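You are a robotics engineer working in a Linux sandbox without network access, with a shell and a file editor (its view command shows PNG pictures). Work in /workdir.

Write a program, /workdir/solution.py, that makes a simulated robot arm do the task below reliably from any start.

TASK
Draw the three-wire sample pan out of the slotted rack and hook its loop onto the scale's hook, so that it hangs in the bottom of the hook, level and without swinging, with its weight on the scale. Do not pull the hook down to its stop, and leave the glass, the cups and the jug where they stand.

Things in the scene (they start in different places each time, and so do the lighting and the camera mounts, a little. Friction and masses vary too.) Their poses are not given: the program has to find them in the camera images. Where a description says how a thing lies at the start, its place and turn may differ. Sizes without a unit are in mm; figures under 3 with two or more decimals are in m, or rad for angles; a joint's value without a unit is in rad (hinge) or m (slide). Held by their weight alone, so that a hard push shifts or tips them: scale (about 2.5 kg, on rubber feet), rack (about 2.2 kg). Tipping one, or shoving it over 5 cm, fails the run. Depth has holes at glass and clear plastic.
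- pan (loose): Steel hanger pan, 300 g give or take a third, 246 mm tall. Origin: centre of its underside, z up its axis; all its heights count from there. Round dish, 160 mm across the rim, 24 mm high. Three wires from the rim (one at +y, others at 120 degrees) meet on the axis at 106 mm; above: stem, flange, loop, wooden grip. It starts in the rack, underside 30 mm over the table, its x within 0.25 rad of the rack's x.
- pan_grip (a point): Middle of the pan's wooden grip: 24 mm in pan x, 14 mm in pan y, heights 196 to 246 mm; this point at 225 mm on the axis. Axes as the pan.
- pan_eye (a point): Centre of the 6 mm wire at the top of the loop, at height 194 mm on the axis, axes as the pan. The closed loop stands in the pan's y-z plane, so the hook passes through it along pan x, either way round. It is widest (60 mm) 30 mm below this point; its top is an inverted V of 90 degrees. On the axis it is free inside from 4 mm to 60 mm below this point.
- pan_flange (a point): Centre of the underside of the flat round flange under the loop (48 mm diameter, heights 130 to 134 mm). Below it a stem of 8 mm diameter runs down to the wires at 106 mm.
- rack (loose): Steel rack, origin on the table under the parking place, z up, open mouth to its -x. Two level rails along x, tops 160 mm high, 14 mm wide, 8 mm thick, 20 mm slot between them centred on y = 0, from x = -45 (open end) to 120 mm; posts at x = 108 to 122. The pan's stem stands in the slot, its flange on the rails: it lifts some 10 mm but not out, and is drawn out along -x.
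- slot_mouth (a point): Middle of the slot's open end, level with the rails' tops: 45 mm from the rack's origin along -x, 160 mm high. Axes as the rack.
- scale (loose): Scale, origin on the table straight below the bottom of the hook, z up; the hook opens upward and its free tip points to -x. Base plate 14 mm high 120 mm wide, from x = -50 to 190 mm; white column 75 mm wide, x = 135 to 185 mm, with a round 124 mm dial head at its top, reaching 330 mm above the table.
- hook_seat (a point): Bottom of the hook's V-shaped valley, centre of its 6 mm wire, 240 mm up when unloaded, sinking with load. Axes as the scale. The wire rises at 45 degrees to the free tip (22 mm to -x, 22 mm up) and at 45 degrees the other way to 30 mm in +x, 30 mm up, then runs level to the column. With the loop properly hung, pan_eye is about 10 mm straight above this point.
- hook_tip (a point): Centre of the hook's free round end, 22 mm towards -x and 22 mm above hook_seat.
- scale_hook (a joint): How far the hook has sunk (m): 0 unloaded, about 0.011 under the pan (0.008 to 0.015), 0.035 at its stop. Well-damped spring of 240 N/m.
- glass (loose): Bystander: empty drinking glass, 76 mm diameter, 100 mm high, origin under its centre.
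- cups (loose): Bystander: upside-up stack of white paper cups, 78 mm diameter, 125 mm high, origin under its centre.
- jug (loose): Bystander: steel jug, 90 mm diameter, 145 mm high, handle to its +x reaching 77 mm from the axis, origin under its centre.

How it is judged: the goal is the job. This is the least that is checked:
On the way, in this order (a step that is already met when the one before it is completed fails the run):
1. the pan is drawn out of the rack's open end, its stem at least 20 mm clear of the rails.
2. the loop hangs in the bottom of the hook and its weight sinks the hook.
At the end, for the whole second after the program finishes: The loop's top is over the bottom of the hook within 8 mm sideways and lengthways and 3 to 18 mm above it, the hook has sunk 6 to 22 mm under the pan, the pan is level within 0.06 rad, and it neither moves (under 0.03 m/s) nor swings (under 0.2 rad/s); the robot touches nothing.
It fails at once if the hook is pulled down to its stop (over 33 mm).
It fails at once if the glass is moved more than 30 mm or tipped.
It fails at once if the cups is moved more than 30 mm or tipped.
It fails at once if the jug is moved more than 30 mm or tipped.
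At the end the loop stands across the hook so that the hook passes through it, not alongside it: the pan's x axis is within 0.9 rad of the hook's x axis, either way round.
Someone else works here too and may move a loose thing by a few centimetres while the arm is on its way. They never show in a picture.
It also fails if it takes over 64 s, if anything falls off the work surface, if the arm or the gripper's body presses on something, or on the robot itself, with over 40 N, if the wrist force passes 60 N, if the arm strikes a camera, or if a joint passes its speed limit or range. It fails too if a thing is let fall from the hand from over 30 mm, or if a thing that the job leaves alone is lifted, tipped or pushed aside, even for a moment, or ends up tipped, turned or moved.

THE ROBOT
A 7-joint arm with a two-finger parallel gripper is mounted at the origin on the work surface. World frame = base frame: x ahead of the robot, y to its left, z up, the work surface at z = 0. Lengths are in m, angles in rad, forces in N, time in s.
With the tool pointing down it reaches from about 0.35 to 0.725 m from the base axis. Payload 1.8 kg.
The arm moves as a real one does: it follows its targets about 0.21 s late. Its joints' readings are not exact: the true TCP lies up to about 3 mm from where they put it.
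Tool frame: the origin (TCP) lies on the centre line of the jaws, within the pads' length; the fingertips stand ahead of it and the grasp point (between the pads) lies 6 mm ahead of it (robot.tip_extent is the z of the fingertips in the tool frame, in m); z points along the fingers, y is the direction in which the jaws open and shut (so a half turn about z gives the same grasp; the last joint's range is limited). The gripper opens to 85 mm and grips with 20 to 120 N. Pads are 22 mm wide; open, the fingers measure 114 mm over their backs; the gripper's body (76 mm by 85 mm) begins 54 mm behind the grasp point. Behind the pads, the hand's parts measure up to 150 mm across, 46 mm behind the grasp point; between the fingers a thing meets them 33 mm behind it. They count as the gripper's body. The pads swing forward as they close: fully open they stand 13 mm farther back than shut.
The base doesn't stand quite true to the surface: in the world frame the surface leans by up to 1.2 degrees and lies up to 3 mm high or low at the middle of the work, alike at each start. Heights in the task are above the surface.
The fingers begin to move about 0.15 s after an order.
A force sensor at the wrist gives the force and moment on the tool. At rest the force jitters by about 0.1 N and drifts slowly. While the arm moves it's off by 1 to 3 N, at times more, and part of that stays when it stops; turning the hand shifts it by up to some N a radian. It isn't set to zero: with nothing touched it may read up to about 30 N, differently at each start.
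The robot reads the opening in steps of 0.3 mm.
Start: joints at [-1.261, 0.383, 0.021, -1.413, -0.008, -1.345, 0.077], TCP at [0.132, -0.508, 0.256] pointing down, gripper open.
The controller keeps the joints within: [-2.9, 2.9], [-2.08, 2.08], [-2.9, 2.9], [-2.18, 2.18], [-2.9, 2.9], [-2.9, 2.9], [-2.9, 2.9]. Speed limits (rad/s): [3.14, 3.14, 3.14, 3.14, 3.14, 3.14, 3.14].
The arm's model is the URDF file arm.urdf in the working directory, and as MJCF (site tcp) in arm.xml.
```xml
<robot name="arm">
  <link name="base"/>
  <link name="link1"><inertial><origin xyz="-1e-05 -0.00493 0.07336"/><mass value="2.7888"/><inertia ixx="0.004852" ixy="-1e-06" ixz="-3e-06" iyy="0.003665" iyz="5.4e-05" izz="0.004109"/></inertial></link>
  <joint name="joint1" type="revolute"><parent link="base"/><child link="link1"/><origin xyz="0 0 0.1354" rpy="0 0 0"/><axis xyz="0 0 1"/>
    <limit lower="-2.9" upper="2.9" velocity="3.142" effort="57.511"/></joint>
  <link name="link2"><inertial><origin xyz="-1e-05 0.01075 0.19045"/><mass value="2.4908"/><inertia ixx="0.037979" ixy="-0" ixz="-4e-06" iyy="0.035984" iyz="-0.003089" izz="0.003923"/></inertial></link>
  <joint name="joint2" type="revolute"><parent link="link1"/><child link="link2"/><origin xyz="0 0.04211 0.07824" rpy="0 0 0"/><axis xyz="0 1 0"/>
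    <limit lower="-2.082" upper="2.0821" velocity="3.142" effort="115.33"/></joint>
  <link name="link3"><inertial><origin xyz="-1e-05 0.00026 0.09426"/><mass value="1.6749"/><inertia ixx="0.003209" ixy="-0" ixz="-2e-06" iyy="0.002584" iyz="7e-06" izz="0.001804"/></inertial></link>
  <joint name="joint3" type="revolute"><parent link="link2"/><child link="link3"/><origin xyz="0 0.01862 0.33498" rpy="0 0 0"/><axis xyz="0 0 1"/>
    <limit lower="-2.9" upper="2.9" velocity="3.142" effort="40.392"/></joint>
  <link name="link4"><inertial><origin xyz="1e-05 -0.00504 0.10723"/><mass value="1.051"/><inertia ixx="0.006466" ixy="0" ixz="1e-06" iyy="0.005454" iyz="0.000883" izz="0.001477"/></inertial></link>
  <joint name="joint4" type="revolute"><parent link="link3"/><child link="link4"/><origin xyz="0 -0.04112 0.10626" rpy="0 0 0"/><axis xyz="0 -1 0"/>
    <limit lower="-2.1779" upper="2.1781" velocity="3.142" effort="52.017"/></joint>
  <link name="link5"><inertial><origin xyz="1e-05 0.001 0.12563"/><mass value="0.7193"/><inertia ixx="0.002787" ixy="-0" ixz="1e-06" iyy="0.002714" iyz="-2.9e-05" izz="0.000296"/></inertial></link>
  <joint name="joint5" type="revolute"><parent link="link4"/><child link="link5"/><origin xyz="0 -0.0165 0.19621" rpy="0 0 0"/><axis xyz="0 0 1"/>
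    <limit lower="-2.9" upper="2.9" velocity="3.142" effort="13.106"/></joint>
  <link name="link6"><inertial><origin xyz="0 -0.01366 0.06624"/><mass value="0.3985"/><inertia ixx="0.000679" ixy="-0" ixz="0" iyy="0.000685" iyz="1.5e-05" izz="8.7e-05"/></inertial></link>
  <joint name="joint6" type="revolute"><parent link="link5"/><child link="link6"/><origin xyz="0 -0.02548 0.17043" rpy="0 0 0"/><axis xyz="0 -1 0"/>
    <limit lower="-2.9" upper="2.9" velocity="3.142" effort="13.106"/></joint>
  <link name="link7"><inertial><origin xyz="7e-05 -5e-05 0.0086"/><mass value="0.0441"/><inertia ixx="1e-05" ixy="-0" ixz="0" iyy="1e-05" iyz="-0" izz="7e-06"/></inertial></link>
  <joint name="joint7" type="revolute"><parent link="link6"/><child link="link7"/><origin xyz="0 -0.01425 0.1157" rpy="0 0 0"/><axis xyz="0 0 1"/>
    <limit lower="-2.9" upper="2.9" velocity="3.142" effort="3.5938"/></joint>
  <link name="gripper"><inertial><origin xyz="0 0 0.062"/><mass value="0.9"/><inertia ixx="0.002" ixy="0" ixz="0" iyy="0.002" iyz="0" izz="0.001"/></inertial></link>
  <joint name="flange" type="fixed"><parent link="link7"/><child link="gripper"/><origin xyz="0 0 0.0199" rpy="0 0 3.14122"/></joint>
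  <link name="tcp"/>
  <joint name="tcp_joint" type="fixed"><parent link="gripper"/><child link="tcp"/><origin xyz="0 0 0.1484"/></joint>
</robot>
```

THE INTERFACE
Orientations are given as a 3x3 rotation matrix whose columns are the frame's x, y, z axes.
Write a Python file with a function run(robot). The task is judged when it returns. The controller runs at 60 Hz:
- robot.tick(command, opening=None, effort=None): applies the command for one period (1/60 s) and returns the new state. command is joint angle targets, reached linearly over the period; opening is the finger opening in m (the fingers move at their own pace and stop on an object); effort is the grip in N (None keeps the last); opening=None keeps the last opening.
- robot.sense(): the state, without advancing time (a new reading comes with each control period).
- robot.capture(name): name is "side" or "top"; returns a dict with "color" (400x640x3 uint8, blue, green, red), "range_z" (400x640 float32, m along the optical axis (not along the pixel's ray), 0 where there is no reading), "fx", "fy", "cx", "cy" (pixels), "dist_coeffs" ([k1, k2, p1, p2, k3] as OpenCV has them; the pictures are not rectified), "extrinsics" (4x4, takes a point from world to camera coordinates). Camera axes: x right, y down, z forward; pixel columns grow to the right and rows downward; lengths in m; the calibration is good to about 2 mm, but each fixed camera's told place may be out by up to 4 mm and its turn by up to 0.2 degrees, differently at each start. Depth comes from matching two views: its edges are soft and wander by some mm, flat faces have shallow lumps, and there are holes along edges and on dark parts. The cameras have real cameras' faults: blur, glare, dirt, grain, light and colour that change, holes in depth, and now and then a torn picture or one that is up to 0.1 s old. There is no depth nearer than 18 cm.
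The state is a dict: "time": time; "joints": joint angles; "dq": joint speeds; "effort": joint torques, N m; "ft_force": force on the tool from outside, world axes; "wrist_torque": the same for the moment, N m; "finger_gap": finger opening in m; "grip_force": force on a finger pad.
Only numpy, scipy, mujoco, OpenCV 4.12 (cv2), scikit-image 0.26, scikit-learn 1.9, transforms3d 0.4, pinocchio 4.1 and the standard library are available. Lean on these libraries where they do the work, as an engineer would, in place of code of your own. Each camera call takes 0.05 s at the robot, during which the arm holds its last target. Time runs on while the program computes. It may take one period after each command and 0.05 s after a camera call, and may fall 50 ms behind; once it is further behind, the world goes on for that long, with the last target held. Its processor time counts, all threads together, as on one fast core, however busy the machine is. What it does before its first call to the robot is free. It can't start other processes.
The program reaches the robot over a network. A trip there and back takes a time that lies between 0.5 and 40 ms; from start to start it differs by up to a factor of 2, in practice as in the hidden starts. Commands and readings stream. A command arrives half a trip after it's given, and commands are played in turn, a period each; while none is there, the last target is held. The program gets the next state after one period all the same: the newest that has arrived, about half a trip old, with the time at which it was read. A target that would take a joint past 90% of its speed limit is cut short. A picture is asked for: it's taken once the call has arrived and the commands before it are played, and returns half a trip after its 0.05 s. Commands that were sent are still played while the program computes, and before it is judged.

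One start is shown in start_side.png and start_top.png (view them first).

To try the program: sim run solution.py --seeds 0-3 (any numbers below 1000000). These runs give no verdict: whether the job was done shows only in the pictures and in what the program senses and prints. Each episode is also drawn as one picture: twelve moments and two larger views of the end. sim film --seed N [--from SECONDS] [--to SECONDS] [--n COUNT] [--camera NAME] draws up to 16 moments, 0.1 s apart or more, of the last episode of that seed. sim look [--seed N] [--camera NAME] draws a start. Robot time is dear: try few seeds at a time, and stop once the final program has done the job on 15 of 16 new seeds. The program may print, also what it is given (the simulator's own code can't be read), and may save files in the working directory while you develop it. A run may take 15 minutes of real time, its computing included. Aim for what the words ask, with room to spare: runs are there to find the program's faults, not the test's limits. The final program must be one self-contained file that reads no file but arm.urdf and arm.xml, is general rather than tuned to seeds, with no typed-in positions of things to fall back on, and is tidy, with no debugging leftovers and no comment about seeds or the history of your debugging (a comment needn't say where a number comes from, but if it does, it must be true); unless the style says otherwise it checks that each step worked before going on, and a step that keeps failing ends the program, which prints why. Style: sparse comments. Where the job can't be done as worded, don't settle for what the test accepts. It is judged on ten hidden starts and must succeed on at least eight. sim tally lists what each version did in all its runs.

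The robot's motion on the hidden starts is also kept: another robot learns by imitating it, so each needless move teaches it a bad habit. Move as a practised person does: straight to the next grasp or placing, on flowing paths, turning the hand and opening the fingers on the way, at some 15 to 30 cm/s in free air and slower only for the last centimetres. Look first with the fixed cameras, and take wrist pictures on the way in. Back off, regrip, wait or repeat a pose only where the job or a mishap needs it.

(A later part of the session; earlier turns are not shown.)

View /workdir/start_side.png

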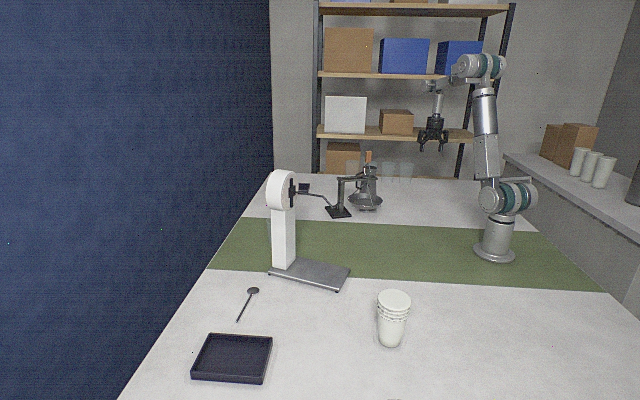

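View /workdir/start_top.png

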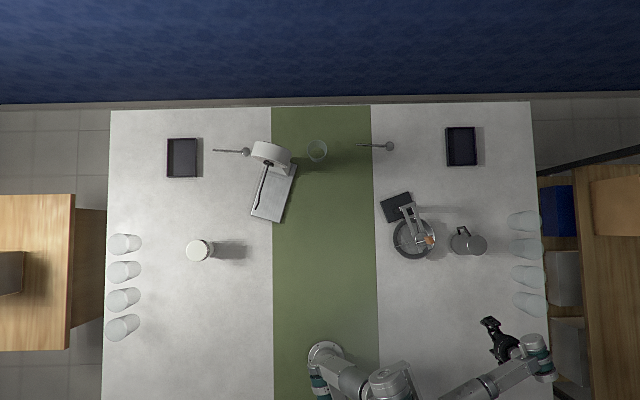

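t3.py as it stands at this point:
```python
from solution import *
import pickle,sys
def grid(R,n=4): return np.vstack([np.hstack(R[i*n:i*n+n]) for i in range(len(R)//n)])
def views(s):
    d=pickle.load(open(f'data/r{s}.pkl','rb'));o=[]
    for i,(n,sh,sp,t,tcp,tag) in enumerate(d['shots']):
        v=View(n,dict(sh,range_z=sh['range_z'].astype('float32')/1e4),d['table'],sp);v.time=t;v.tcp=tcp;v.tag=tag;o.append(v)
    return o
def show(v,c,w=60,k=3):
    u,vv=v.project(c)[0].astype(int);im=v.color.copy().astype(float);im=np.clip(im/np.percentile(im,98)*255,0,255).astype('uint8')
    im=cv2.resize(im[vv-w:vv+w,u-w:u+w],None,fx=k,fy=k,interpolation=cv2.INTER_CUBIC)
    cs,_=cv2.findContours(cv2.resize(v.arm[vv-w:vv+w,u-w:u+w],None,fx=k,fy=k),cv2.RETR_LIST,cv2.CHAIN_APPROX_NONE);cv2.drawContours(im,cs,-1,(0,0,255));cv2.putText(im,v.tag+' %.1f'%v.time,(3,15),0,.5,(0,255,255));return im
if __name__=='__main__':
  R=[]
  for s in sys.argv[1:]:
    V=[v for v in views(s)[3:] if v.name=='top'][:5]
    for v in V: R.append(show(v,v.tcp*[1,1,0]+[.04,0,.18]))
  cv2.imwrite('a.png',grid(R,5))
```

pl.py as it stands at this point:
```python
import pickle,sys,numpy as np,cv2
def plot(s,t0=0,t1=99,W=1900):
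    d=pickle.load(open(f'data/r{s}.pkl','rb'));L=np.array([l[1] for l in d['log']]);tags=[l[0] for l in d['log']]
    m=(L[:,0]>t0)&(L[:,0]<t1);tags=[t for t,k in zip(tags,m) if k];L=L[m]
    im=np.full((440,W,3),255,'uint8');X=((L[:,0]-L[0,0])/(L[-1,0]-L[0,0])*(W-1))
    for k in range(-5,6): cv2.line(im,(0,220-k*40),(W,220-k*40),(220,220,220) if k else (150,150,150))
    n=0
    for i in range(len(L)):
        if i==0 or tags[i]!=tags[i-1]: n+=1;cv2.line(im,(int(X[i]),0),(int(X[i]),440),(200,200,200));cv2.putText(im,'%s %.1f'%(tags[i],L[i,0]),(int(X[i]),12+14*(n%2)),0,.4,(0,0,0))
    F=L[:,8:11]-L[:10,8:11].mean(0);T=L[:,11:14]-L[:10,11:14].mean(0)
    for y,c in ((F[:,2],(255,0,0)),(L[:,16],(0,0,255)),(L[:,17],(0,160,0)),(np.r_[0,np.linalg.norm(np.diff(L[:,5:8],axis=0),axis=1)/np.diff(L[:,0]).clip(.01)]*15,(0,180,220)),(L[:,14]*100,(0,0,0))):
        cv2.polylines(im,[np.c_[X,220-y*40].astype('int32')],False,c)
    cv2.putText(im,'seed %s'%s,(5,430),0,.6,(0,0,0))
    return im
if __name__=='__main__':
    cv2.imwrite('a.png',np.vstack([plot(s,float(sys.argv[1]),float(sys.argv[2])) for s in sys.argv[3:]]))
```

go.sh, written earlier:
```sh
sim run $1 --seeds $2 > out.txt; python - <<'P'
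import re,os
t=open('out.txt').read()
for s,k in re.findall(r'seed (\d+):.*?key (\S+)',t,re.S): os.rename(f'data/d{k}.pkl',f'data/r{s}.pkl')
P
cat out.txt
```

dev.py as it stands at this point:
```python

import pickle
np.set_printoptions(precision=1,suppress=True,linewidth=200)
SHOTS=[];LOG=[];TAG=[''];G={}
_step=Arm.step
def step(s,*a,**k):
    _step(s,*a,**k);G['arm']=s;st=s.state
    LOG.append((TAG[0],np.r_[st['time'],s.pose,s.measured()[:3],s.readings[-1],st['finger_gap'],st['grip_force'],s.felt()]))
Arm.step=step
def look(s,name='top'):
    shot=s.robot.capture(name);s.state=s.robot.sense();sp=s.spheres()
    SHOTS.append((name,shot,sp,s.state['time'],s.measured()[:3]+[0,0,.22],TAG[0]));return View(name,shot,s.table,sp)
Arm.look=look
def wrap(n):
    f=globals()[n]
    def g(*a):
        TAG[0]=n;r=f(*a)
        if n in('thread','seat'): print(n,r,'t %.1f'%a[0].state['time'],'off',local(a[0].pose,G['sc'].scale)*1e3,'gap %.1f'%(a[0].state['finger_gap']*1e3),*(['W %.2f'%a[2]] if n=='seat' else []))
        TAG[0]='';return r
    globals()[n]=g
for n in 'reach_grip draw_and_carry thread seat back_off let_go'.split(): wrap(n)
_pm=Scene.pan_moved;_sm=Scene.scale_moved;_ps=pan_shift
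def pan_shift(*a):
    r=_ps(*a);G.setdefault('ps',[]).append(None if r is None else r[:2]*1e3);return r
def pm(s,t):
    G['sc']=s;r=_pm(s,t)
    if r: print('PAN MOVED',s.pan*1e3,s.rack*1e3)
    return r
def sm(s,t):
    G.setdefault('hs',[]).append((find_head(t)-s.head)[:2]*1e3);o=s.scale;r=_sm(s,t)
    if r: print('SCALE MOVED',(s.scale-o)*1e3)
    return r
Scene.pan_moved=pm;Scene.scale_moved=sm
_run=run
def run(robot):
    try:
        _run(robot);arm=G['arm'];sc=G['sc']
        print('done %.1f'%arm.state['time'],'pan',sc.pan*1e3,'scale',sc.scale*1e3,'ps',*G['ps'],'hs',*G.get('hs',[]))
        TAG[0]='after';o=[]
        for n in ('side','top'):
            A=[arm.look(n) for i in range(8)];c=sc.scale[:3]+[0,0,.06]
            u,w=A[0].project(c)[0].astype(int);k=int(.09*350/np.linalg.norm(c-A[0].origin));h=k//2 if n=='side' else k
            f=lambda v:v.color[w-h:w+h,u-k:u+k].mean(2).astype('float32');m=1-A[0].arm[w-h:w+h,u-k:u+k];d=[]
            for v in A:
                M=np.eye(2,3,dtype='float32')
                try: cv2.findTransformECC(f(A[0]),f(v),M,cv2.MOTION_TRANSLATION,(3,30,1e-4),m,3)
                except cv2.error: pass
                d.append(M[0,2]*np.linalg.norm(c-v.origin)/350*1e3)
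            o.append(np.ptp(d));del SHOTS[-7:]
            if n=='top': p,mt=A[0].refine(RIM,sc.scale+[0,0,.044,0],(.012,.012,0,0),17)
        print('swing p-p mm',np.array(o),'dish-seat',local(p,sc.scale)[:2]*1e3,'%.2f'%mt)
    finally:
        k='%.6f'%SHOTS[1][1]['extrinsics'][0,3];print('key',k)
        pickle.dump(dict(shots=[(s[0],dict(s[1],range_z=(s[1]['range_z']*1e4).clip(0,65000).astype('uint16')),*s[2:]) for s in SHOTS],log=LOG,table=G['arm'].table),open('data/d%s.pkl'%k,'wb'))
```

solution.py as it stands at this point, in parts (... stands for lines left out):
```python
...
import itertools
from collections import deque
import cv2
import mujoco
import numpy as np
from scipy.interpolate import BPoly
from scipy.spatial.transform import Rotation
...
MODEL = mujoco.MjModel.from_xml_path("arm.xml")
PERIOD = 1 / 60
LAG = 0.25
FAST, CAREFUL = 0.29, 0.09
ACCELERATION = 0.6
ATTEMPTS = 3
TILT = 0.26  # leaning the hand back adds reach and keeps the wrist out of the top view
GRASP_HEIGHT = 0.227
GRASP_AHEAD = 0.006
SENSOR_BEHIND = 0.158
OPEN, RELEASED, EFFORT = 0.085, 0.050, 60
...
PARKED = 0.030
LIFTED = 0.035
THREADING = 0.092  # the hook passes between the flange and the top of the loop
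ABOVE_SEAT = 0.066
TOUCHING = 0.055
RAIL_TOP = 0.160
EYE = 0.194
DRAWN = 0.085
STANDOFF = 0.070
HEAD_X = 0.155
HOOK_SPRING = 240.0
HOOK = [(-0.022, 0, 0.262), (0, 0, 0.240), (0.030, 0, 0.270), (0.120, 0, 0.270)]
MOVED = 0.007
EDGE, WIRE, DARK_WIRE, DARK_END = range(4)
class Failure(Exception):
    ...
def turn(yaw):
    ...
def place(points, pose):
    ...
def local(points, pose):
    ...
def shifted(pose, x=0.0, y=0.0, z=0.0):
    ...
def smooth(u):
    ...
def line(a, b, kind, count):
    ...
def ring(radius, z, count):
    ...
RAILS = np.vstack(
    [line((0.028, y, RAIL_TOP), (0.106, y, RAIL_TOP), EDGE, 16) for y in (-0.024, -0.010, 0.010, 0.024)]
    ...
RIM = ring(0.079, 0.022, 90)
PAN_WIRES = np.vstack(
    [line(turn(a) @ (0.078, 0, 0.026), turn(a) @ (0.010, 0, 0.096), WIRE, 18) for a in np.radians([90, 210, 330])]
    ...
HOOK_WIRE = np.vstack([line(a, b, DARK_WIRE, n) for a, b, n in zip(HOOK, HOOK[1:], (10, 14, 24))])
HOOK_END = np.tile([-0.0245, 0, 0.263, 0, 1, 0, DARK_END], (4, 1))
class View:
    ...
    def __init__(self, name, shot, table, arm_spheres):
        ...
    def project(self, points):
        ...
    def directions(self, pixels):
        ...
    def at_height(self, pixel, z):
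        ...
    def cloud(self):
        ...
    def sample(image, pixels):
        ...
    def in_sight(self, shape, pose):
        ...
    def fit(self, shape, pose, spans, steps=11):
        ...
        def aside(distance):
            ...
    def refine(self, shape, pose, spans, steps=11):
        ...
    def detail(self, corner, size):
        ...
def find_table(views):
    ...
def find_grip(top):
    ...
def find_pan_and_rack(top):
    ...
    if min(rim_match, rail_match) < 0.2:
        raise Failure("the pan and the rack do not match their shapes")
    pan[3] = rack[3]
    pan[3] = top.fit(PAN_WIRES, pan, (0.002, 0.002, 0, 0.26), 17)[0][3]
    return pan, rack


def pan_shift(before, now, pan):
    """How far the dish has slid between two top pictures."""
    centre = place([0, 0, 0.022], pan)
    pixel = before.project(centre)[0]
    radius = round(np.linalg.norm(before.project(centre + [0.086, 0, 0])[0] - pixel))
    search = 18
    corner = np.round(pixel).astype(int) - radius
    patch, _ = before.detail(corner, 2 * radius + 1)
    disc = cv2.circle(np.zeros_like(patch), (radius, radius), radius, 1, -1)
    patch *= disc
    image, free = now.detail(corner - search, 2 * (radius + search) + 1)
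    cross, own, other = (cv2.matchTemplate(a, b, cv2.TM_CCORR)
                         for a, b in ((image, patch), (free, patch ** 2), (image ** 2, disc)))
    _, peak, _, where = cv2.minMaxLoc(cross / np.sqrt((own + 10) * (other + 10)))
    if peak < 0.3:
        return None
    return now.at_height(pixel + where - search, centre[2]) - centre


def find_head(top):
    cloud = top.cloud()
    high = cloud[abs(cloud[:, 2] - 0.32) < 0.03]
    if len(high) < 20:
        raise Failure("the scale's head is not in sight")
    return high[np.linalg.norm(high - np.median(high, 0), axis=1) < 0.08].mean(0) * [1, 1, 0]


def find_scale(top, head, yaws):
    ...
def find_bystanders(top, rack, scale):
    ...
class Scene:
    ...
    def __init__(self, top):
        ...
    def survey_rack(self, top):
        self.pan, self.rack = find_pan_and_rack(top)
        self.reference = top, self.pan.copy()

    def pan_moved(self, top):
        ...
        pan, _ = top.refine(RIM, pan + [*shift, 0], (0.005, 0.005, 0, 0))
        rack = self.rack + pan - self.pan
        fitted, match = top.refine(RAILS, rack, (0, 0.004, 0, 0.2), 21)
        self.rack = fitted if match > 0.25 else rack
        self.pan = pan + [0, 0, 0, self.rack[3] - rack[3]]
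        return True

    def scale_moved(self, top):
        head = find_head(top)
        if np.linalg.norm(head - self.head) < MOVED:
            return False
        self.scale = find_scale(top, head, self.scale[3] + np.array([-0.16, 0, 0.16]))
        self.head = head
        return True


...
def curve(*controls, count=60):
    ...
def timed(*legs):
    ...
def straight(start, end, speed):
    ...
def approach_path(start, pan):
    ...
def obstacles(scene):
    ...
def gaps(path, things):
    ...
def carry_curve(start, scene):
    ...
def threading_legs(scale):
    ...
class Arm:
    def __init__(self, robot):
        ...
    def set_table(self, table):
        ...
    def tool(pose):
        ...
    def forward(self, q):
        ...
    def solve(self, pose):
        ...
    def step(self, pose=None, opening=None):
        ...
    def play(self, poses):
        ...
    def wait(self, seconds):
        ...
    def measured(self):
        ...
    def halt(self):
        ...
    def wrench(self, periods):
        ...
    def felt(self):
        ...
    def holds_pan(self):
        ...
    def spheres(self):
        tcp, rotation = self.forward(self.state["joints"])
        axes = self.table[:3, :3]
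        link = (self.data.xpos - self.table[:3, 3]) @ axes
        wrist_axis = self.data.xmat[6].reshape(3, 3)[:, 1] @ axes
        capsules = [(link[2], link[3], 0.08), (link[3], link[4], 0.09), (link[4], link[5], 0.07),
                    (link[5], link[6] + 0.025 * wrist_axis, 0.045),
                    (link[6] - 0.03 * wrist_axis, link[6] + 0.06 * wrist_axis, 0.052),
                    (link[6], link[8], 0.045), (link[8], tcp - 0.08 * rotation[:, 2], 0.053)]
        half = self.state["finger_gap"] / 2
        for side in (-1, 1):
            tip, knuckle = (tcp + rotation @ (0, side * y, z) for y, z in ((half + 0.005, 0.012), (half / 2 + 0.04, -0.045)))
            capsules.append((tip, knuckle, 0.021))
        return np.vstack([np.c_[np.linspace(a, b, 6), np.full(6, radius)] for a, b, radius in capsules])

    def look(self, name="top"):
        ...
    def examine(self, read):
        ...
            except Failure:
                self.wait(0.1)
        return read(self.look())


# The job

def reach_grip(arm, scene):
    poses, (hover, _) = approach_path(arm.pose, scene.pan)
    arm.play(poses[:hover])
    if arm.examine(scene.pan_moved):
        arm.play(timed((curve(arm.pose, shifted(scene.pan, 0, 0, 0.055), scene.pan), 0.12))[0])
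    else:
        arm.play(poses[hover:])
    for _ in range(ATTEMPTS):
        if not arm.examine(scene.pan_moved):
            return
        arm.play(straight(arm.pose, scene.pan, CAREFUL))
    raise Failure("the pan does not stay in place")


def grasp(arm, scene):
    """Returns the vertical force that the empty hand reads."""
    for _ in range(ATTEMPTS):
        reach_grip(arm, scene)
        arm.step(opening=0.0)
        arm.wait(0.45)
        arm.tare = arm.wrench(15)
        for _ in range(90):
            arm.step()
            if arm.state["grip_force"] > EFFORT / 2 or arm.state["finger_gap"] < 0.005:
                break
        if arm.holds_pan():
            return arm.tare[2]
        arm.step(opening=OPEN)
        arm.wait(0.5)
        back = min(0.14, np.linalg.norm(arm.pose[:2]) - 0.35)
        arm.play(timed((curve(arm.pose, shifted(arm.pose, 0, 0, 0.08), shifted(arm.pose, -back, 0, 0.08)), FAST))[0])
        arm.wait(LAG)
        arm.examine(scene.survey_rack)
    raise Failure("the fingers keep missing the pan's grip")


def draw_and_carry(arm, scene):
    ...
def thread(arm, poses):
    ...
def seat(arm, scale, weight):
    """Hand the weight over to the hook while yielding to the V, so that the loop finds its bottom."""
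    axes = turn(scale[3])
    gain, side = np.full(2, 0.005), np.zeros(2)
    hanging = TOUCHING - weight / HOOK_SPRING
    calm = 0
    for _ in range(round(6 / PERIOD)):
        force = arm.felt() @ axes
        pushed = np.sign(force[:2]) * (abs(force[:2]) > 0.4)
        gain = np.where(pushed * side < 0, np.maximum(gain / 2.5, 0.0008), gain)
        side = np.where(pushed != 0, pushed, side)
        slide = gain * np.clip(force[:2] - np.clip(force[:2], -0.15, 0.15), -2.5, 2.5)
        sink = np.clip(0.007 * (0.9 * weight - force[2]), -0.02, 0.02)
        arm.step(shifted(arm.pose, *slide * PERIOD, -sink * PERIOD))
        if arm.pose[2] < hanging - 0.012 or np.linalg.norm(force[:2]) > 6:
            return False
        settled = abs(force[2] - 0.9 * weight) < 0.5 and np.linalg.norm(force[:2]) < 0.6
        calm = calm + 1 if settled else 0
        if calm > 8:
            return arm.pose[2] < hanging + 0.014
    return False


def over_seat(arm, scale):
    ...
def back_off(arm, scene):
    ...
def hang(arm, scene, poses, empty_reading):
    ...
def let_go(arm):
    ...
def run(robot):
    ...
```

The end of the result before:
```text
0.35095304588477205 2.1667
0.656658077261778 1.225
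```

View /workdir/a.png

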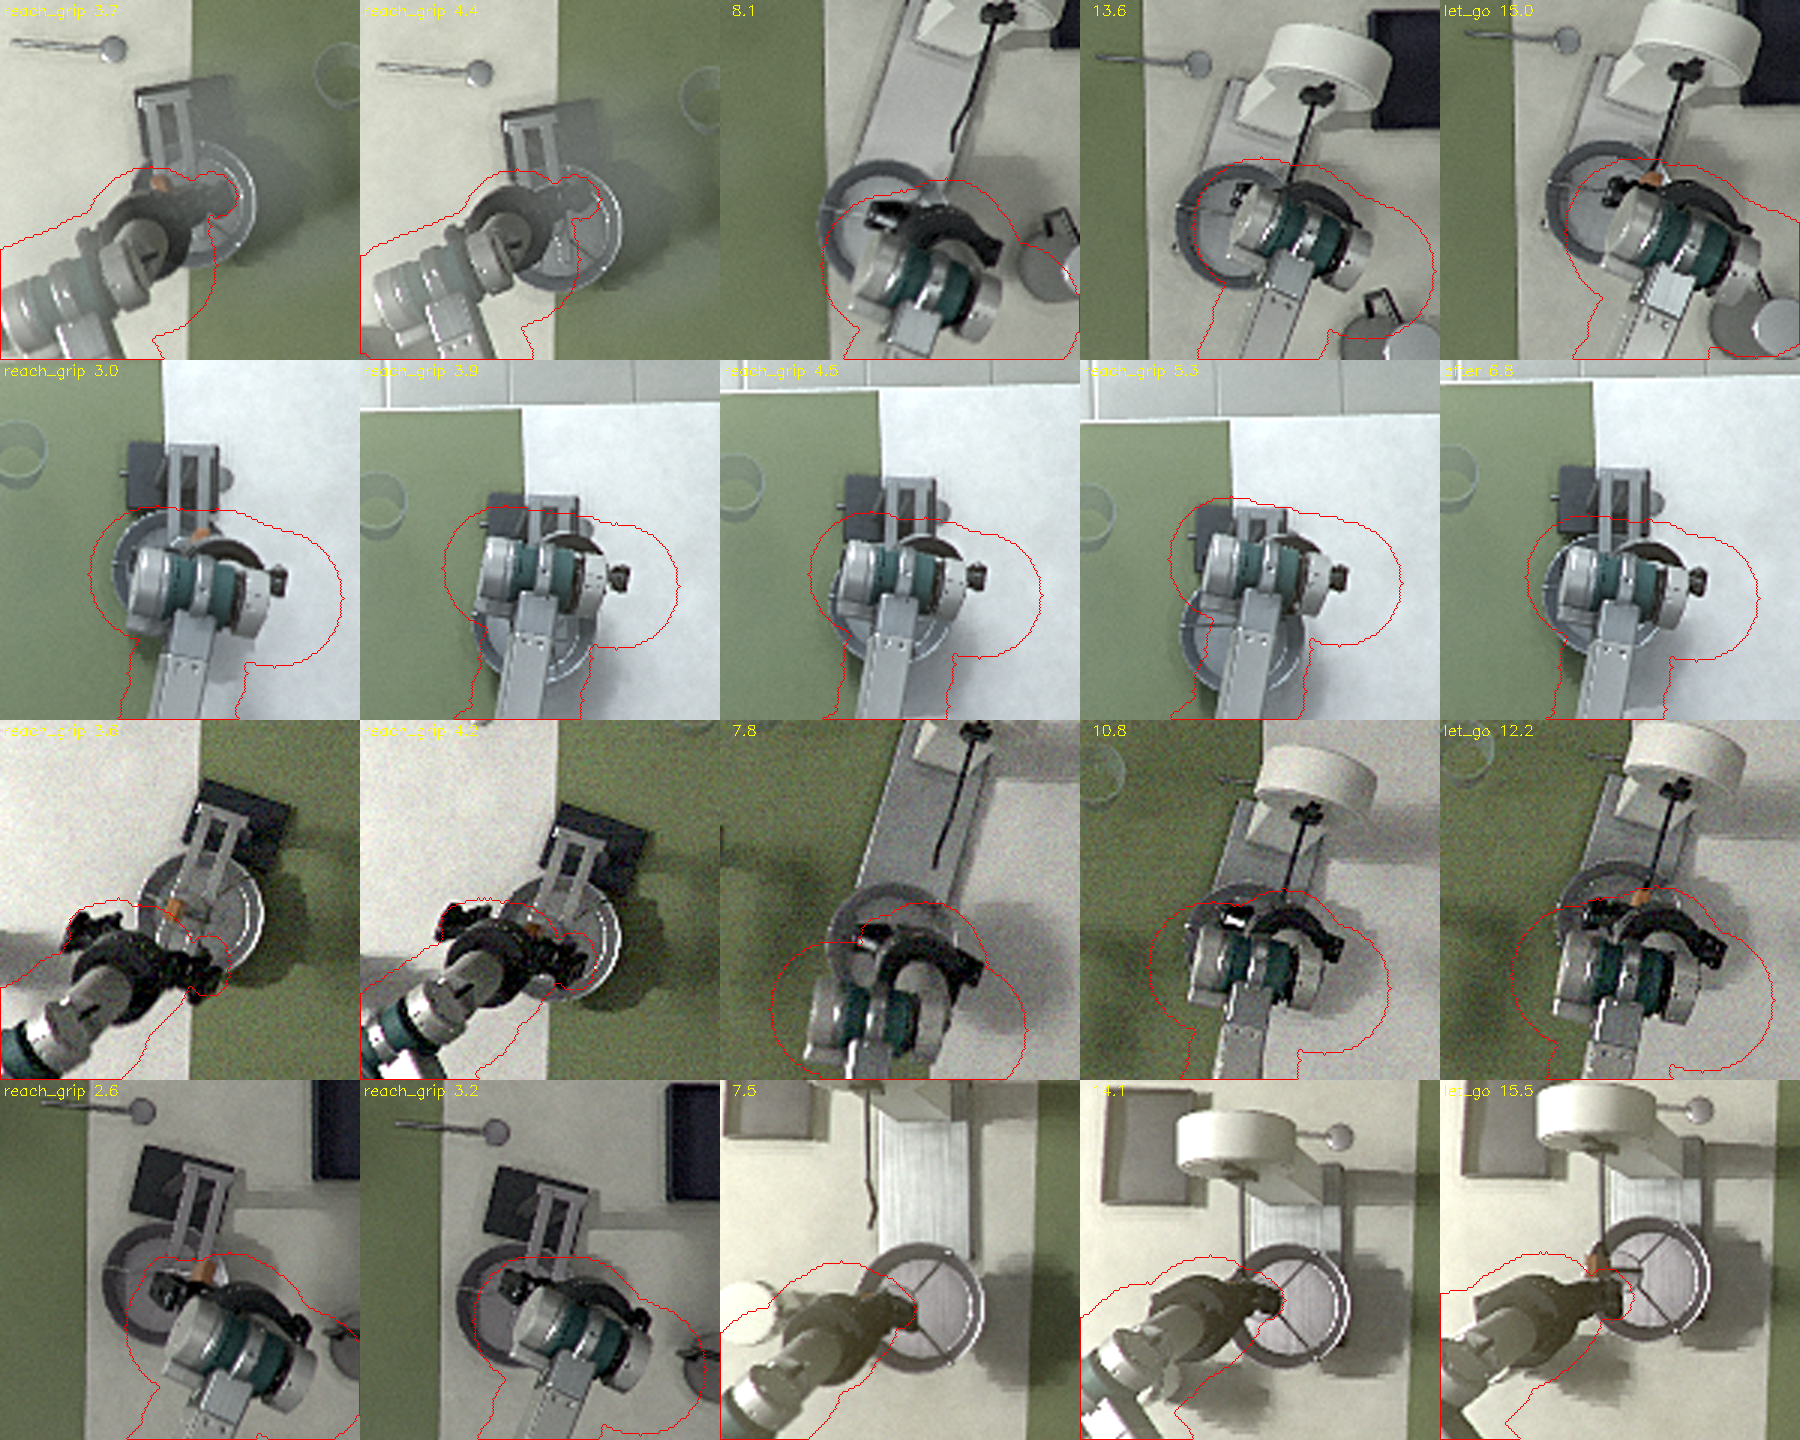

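```bash
cd /workdir; python - <<'E'
t=open('solution.py').read()
a=t.index("def pan_shift(");b=t.index("def find_head(")
t=t[:a]+'''def rack_shift(before, now, pan, rack):
    """How far the rack with the pan has slid between two top pictures; None if too little of it shows."""
    centre = place([0.04, 0, 0.08], rack)
    pixel = before.project(centre)[0]
    radius, search = 42, 18
    corner = np.round(pixel).astype(int) - radius
    patch, _ = before.detail(corner, 2 * radius + 1)
    outline = np.vstack([place(ring(0.086, 0.022, 16)[:, :3], pan),
                         place([(0.13, y, RAIL_TOP) for y in (-0.035, 0.035)], rack),
                         place([(0.17, y, 0) for y in (-0.06, 0.06)], rack)])
    hull = cv2.convexHull(np.round(before.project(outline) - corner).astype(np.int32))
    inside = cv2.fillConvexPoly(np.zeros_like(patch), hull, 1)
    patch *= inside
    image, free = now.detail(corner - search, 2 * (radius + search) + 1)
    cross, own, other = (cv2.matchTemplate(a, b, cv2.TM_CCORR)
                         for a, b in ((image, patch), (free, patch ** 2), (image ** 2, inside)))
    floor = 0.08 * (patch ** 2).sum()
    _, peak, _, where = cv2.minMaxLoc(cross / np.sqrt((own + floor) * (other + floor)))
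    if peak < 0.5:
        return None
    return now.at_height(pixel + where - search, centre[2]) - centre


'''+t[b:]
a=t.index("        self.reference = top, self.pan.copy()");b=t.index("    def scale_moved(")
t=t[:a]+'''        self.reference = top, self.pan, self.rack

    def pan_moved(self, top):
        picture, pan, rack = self.reference
        shift = rack_shift(picture, top, pan, rack)
        if shift is None or np.linalg.norm(rack[:3] + shift - self.rack[:3]) < MOVED:
            return False
        self.rack = rack + [*shift, 0]
        fitted, match = top.refine(RAILS, self.rack, (0.003, 0.003, 0, 0.08))
        if match > 0.25 and top.in_sight(RAILS, self.rack).mean() > 0.7:
            self.rack = fitted
        self.pan = shifted(self.rack, *local(pan, rack)) + [0, 0, 0, pan[3] - rack[3]]
        return True

'''+t[b:]
t=t.replace("(link[6] - 0.03 * wrist_axis, link[6] + 0.06 * wrist_axis, 0.052)","(link[6] - 0.012 * wrist_axis, link[6] + 0.04 * wrist_axis, 0.047)")
t=t.replace("(half + 0.005, 0.012), (half / 2 + 0.04, -0.045)","(half + 0.005, 0.012), (half / 2 + 0.042, -0.045)")
t=t.replace('''        pushed = np.sign(force[:2]) * (abs(force[:2]) > 0.4)
        gain = np.where(pushed * side < 0, np.maximum(gain / 2.5, 0.0008), gain)
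''','''        pushed = np.sign(force[:2]) * (abs(force[:2]) > 0.4) * (force[2] > weight / 2)
        gain = np.clip(gain * np.select([pushed * side < 0, pushed * side > 0], [0.3, 1.01], 1.0), 0.0008, 0.007)
''').replace("round(6 / PERIOD)","round(8 / PERIOD)")
open('solution.py','w').write(t)
t=open('dev.py').read()
t=t.replace("pan_shift","rack_shift").replace("s.felt()]","s.felt(),st['dq']]")
t=t.replace("        TAG[0]='after';o=[]","""        L=np.array([l[1] for l in LOG]);D=abs(L[:,19:26]);i,j=np.unravel_index(D.argmax(),D.shape);print('dq %.2f j%d t %.1f %s'%(D.max(),j+1,L[i,0],LOG[i][0]),end=' ')
        TAG[0]='after';o=[]""")
t=t.replace("""            if n=='top': p,mt=A[0].refine(RIM,sc.scale+[0,0,.044,0],(.012,.012,0,0),17)
""","""        arm.play(straight(arm.pose,np.r_[.3,arm.pose[1]*1.5,.2,arm.pose[3]],.35));arm.wait(.3);v=arm.look();arm.look('side')
        p,mt=v.refine(RIM,sc.scale+[0,0,.044,0],(.012,.012,0,0),17)
        try: print('grip-seat',local(v.at_height(v.project(find_grip(v))[0],.274),sc.scale)[:2]*1e3,end=' ')
        except Failure: pass
""")
open('dev.py','w').write(t)
E
cat > t5.py <<'E'
from t3 import *
import solution as S
np.set_printoptions(precision=1,suppress=True,linewidth=200)
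_m=cv2.minMaxLoc;last=[0]
def m(a): r=_m(a);last[0]=r[1];return r
cv2.minMaxLoc=m
rng=np.random.default_rng(0)
for s in sys.argv[1:]:
    V=views(s);pan,rack=find_pan_and_rack(V[2]);o=[]
    for v in V:
        if v.tag=='reach_grip':
            r=rack_shift(V[2],v,pan,rack);o.append((None if r is None else r[:2]*1e3,round(last[0],2)))
    print(s,*o)
E
python t5.py 0 1 2 3; cat solution.py dev.py > e2.py; bash go.sh e2.py 1,8,9,10,11,12,14,15
```

```text
0 (array([ 0., -0.]), 0.86) (array([ 0., -0.]), 0.86)
1 (array([ 0., -0.]), 0.83) (array([ 0., -0.]), 0.55) (array([ 0., -0.]), 0.73) (None, 0.48)
2 (array([0., 0.]), 0.88) (array([0., 0.]), 0.86)
3 (array([-0.,  0.]), 0.9) (array([-0.,  0.]), 0.89)
seed 1: ran (16.24 s)
  peaks : {'wrist_N': 4.13, 'joint_speed': 0.22}
    thread True t 8.6 off [ 0.  0. 66.] gap 13.4
    seat True t 10.4 off [ 1.7 -8.  51.2] gap 13.4 W 2.75
    The pan hangs on the hook.
    done 11.8 pan [ 678.9 -190.1   30.  -152.8] scale [597.5 305.6   0.  304. ] ps [ 0. -0.] [ 0. -0.] hs [0.4 1.8] [ 1.5 -0.6]
    dq 0.69 j7 t 7.3 draw_and_carry grip-seat [5.4 2.7] swing p-p mm [0.5 1.3] dish-seat [1.5 0.9] 0.41
seed 8: ran (15.97 s)
  peaks : {'wrist_N': 3.24, 'joint_speed': 0.96}
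    thread True t 9.0 off [ 0.  0. 66.] gap 13.4
    seat True t 10.4 off [ 1.1 -0.1 51.3] gap 13.4 W 2.75
    The pan hangs on the hook.
    done 11.8 pan [ 554.4  140.9   30.  -282. ] scale [ 462. -235.    0.  198.] ps [0. 0.] [0. 0.] hs [ 0.4 -2. ] [ 0.6 -1.7]
    dq 3.02 j7 t 4.8  grip-seat [ 1.8 -1.3] swing p-p mm [0.4 0.4] dish-seat [-0.3 -1.2] 0.44
seed 9: ran (16.09 s)
  peaks : {'wrist_N': 4.11, 'joint_speed': 0.53}
    thread True t 8.6 off [ 0.  0. 66.] gap 13.4
    seat True t 10.2 off [ 2.6 -0.3 47.3] gap 13.4 W 3.69
    The pan hangs on the hook.
    done 11.7 pan [ 515.3 -287.4   30.    53.9] scale [607.1 346.1   0.  188. ] ps [-0.  0.] [-0.  0.] hs [ 1.3 -1.5] [ 0.5 -0.6]
    dq 0.97 j7 t 5.8 draw_and_carry grip-seat [2.7 2.2] swing p-p mm [0.5 1.1] dish-seat [ 0.9 -3. ] 0.52
seed 10: ran (16.37 s)
  peaks : {'wrist_N': 3.4, 'joint_speed': 0.71}
    thread True t 9.2 off [ 0.  0. 66.] gap 13.4
    seat True t 10.4 off [ 1.5 -0.  52. ] gap 13.4 W 2.72
    The pan hangs on the hook.
    done 11.9 pan [642.1 129.7  30.  308.9] scale [ 531.4 -350.2    0.  -254. ] ps [-0. -0.] [-0. -0.] hs [-0.3  0.2] [-1.4 -1.9]
    dq 2.24 j7 t 5.0  grip-seat [1.  0.9] swing p-p mm [0.3 0.1] dish-seat [ 0.6 -2.1] 0.50
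seed 11: ran (17.17 s)
  peaks : {'wrist_N': 3.83, 'joint_speed': 0.54}
    thread True t 9.2 off [ 0.  0. 66.] gap 13.0
    seat True t 11.7 off [-0.5  0.3 47.7] gap 13.0 W 2.92
    The pan hangs on the hook.
    done 13.2 pan [ 470.7  263.3   30.  -199.2] scale [ 439. -146.    0. -336.] ps [0. 0.] [0. 0.] hs [-0.4  0.7] [-1.3 -0.9]
    dq 1.69 j7 t 5.1  grip-seat [-0.7 -1. ] swing p-p mm [0.6 0.3] dish-seat [-3.3 -1.2] 0.35
seed 12: ran (14.99 s)
  peaks : {'wrist_N': 4.51, 'joint_speed': 0.31}
    thread True t 7.8 off [ 0.  0. 66.] gap 13.4
    seat True t 9.1 off [-1.  -0.7 46.9] gap 13.4 W 3.31
    The pan hangs on the hook.
    done 10.6 pan [ 491.1 -134.3   30.  -472.2] scale [ 645.5  148.8    0.  -230. ] ps [0. 0.] [0. 0.] hs [0.4 1.1] [0.1 1. ]
    dq 0.89 j1 t 1.6 reach_grip grip-seat [-0.1  3.2] swing p-p mm [1.  0.7] dish-seat [-0.  -1.5] 0.57
seed 14: ran (31.04 s)
  peaks : {'wrist_N': 3.87, 'joint_speed': 0.3}
    thread True t 8.1 off [ 0.  0. 66.] gap 13.4
    seat False t 16.1 off [ 4.8 -3.9 52.9] gap 13.4 W 2.29
    thread True t 19.4 off [ 0.  0. 66.] gap 13.4
    seat True t 25.1 off [ 2.5 -3.4 52.4] gap 13.4 W 2.69
    The pan hangs on the hook.
    done 26.6 pan [ 666.1 -144.7   30.   216.4] scale [657.5 165.3   0.  250. ] ps [ 0. -0.] [ 0. -0.] hs [-0.1 -1.3] [0.7 0.2] [1.5 0. ] [ 1.8 -0.7]
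    dq 0.95 j7 t 6.5 draw_and_carry grip-seat [4.1 2.3] swing p-p mm [0.1 0.2] dish-seat [ 3.  -0.6] 0.59
seed 15: ran (39.18 s)
  peaks : {'wrist_N': 4.4, 'joint_speed': 0.49}
    thread True t 9.4 off [ 0.  0. 66.] gap 13.4
    seat False t 17.4 off [-0.5 -1.5 47.9] gap 13.4 W 3.29
    thread True t 20.8 off [ 0.  0. 66.] gap 13.4
    seat False t 28.8 off [-0.1 -0.7 48.4] gap 13.4 W 2.93
    thread True t 32.1 off [ 0.  0. 66.] gap 13.4
    seat True t 33.5 off [-1.9 -0.2 50.2] gap 13.4 W 2.92
    The pan hangs on the hook.
    done 35.0 pan [675.  156.   30.  -76.7] scale [ 490.  -274.4    0.  -326. ] ps [-0. -0.] [-0. -0.] hs [-0.  -1.7] [ 0.4 -1.1] [-0.2 -0.2] [-0.5  0.1] [ 0.2 -1.1] [ 1.2 -1.3]
    dq 1.53 j7 t 5.1  grip-seat [0.7 3.9] swing p-p mm [0.3 0.2] dish-seat [-1.5 -0.9] 0.46
8 run
```

```bash
cd /workdir; python pl.py 7.5 19 14 15 11 1; python - <<'E'
import pickle,numpy as np
np.set_printoptions(precision=3,suppress=True,linewidth=200)
for s in (8,10):
    d=pickle.load(open(f'data/r{s}.pkl','rb'));L=np.array([l[1] for l in d['log']]);i=abs(L[:,25]).argmax()
    print(L[i-8:i+12][:,[0,11,12,13,14,15,23,24,25]])
d=pickle.load(open(f'data/r15.pkl','rb'));L=np.array([l[1] for l in d['log']]);m=(L[:,0]>9.4)&(L[:,0]<17)
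print(np.c_[L[m,0],(L[m,1:4]-L[m][0,1:4])*1e3,(L[m,5:8]-L[m][0,1:4])*1e3,L[m,16:19]][::12])
E
```

View /workdir/a.png

```text
[[ 4.7    0.126  0.193 -0.025  0.035  0.    -0.001  0.002  0.001]
 [ 4.717  0.124  0.198 -0.021  0.032  0.    -0.001  0.003  0.001]
 [ 4.733  0.123  0.214 -0.02   0.029  0.    -0.001  0.002  0.002]
 [ 4.75   0.119  0.207 -0.012  0.027  0.    -0.001  0.001  0.001]
 [ 4.767  0.121  0.206  0.002  0.024  0.    -0.001  0.001  0.001]
 [ 4.783  0.114  0.213 -0.004  0.022  0.    -0.001  0.002  0.001]
 [ 4.8    0.131  0.199 -0.002  0.019  0.    -0.     0.002 -0.002]
 [ 4.817  0.082  0.206 -0.026  0.016  0.233 -0.041 -0.022 -0.048]
 [ 4.833  0.118  0.235 -0.018  0.014 22.99  -0.055  0.008 -3.021]
 [ 4.85   0.01   0.399 -0.112  0.013 59.387  0.061 -0.016  0.138]
 [ 4.867  0.14   0.087  0.017  0.013 59.589  0.035  0.04   0.048]
 [ 4.883  0.163  0.221  0.008  0.013 59.614 -0.011  0.026 -0.005]
 [ 4.9    0.15   0.162 -0.024  0.013 59.958 -0.018  0.002  0.006]
 [ 4.917  0.085  0.134 -0.018  0.013 59.671 -0.002 -0.009  0.01 ]
 [ 4.933  0.125  0.178 -0.018  0.013 59.683  0.001  0.003 -0.002]
 [ 4.95   0.173  0.175 -0.006  0.013 59.718  0.014  0.004  0.006]
 [ 4.967  0.168  0.133  0.005  0.013 59.733  0.01  -0.005  0.003]
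 [ 4.983  0.163  0.13  -0.031  0.013 59.728 -0.019 -0.001  0.003]
 [ 5.     0.15   0.173 -0.023  0.013 59.735 -0.013 -0.001 -0.001]
 [ 5.017  0.13   0.169 -0.032  0.013 59.726  0.007  0.001  0.   ]]
[[ 4.833 -0.33   0.282 -0.088  0.033  0.    -0.004  0.     0.002]
 [ 4.85  -0.323  0.26  -0.083  0.031  0.    -0.006  0.003 -0.   ]
 [ 4.867 -0.327  0.27  -0.101  0.028  0.    -0.004  0.002  0.001]
 [ 4.883 -0.325  0.265 -0.096  0.026  0.    -0.001  0.003  0.   ]
 [ 4.9   -0.332  0.264 -0.102  0.023  0.    -0.002  0.003  0.   ]
 [ 4.917 -0.32   0.27  -0.095  0.02   0.    -0.001  0.003  0.   ]
 [ 4.933 -0.315  0.267 -0.081  0.017  0.     0.001  0.001  0.   ]
 [ 4.95  -0.303  0.28  -0.096  0.015  0.177  0.052  0.     0.05 ]
 [ 4.967 -0.212  0.483 -0.03   0.013 59.951  0.038 -0.032 -2.243]
 [ 4.983 -0.423  0.264 -0.117  0.013 60.372 -0.056  0.034  0.193]
 [ 5.    -0.341  0.405 -0.067  0.013 59.378 -0.039  0.005  0.257]
 [ 5.017 -0.328  0.266 -0.082  0.013 60.019  0.004 -0.001 -0.002]
 [ 5.033 -0.345  0.207 -0.087  0.013 59.719  0.014 -0.006 -0.034]
 [ 5.05  -0.333  0.265 -0.069  0.013 59.7    0.01   0.003 -0.089]
 [ 5.067 -0.322  0.283 -0.061  0.013 59.756  0.016  0.    -0.034]
 [ 5.083 -0.304  0.278 -0.067  0.013 59.755 -0.001 -0.004 -0.008]
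 [ 5.1   -0.319  0.248 -0.073  0.013 59.756 -0.009  0.     0.004]
 [ 5.117 -0.327  0.279 -0.082  0.013 59.758 -0.011  0.001  0.003]
 [ 5.133 -0.321  0.291 -0.081  0.013 59.768  0.     0.    -0.002]
 [ 5.15  -0.323  0.259 -0.08   0.013 59.758  0.006  0.002 -0.003]]
[[  9.408   0.      0.      0.     -2.521   1.401  12.822   0.418   0.572  -1.744]
 [  9.608   0.238  -0.094  -3.686   0.189  -0.438   4.021  -0.417   0.144  -0.059]
 [  9.808   0.197  -0.08   -7.686   0.429  -0.297  -2.12   -0.078   0.019  -0.037]
 [ 10.008   0.141  -0.061 -11.493   0.191  -0.271  -6.622  -0.53    0.183   0.735]
 [ 10.208  -0.403   0.123 -13.651  -0.006  -0.267 -10.403  -0.937   0.263   1.86 ]
 [ 10.408  -1.346   0.442 -15.07   -0.455  -0.299 -12.815  -0.86    0.283   1.849]
 [ 10.608  -1.87    0.6   -16.25   -0.78   -0.093 -14.816  -0.196  -0.187   2.598]
 [ 10.808  -1.793   0.311 -17.032  -1.016   0.084 -16.156   0.857  -0.87    2.404]
 [ 11.008  -1.438  -0.326 -17.635  -1.097   0.307 -16.815   1.375  -1.103   2.607]
 [ 11.208  -0.931  -1.042 -17.973  -1.135   0.196 -16.932   1.336  -0.845   3.001]
 [ 11.408  -0.282  -1.355 -17.757  -1.152   0.009 -17.623   1.33   -0.404   3.106]
 [ 11.608   0.389  -1.582 -17.424  -1.06   -0.041 -18.981   1.111  -0.233   3.547]
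 [ 11.808   0.642  -1.579 -16.583  -0.761  -0.215 -18.846  -0.673   0.708   3.368]
 [ 12.008   0.377  -1.27  -16.152  -0.453  -0.59  -17.868  -2.115   1.553   3.215]
 [ 12.208  -0.114  -0.768 -15.876  -0.322  -0.927 -17.391  -2.684   1.87    3.055]
 [ 12.408  -0.662  -0.171 -15.62   -0.325  -0.959 -17.363  -2.648   1.772   3.189]
 [ 12.608  -1.278   0.509 -15.311  -0.427  -1.027 -16.472  -2.393   1.745   3.023]
 [ 12.808  -1.94    1.182 -15.734  -0.576  -1.01  -14.419  -1.882   1.335   2.094]
 [ 13.008  -2.375   1.557 -17.284  -1.027  -0.903 -14.344  -0.195   0.11    1.943]
 [ 13.208  -2.275   1.515 -18.078  -1.496  -0.576 -15.767   1.601  -0.807   2.799]
 [ 13.408  -2.03    1.331 -18.34   -1.517  -0.452 -16.801   1.452  -1.231   2.548]
 [ 13.608  -1.78    1.038 -18.922  -1.465  -0.063 -17.122   1.489  -1.576   2.465]
 [ 13.808  -1.395   0.647 -19.47   -1.444   0.523 -17.249   2.066  -1.722   2.543]
 [ 14.008  -0.895   0.19  -19.861  -1.329   0.647 -17.955   1.971  -1.78    2.752]
 [ 14.208  -0.409  -0.316 -19.976  -1.153   0.71  -19.66    1.703  -1.585   2.94 ]
 [ 14.408   0.075  -0.833 -19.403  -1.091   0.701 -20.86    1.617  -1.542   3.534]
 [ 14.608   0.572  -1.438 -18.373  -0.959   0.62  -20.825   0.97   -1.302   3.662]
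 [ 14.808   0.926  -1.874 -17.603  -0.788   0.469 -19.718   0.197  -0.466   3.488]
 [ 15.008   0.806  -1.85  -16.912  -0.336   0.184 -19.076  -1.844   1.024   3.333]
 [ 15.208   0.42   -1.624 -16.437  -0.066  -0.372 -18.312  -2.977   1.905   3.035]
 [ 15.408  -0.021  -1.317 -16.43   -0.014  -0.857 -17.929  -3.192   2.045   3.092]
 [ 15.608  -0.514  -0.96  -16.135  -0.017  -0.963 -17.89   -3.052   2.059   3.167]
 [ 15.808  -1.071  -0.564 -16.349  -0.093  -1.243 -16.63   -2.976   1.871   2.392]
 [ 16.008  -1.721  -0.18  -16.988   0.003  -1.772 -15.044  -2.983   1.67    2.785]
 [ 16.208  -2.357   0.118 -17.285  -0.584  -1.757 -15.429  -1.221   0.592   2.524]
 [ 16.408  -2.591   0.185 -18.195  -1.401  -1.476 -16.199   0.255  -0.529   2.322]
 [ 16.608  -2.453   0.057 -18.851  -1.676  -1.112 -17.135   1.462  -1.273   2.573]
 [ 16.808  -2.212  -0.156 -18.938  -1.661  -1.015 -17.801   1.266  -1.377   3.116]]
```

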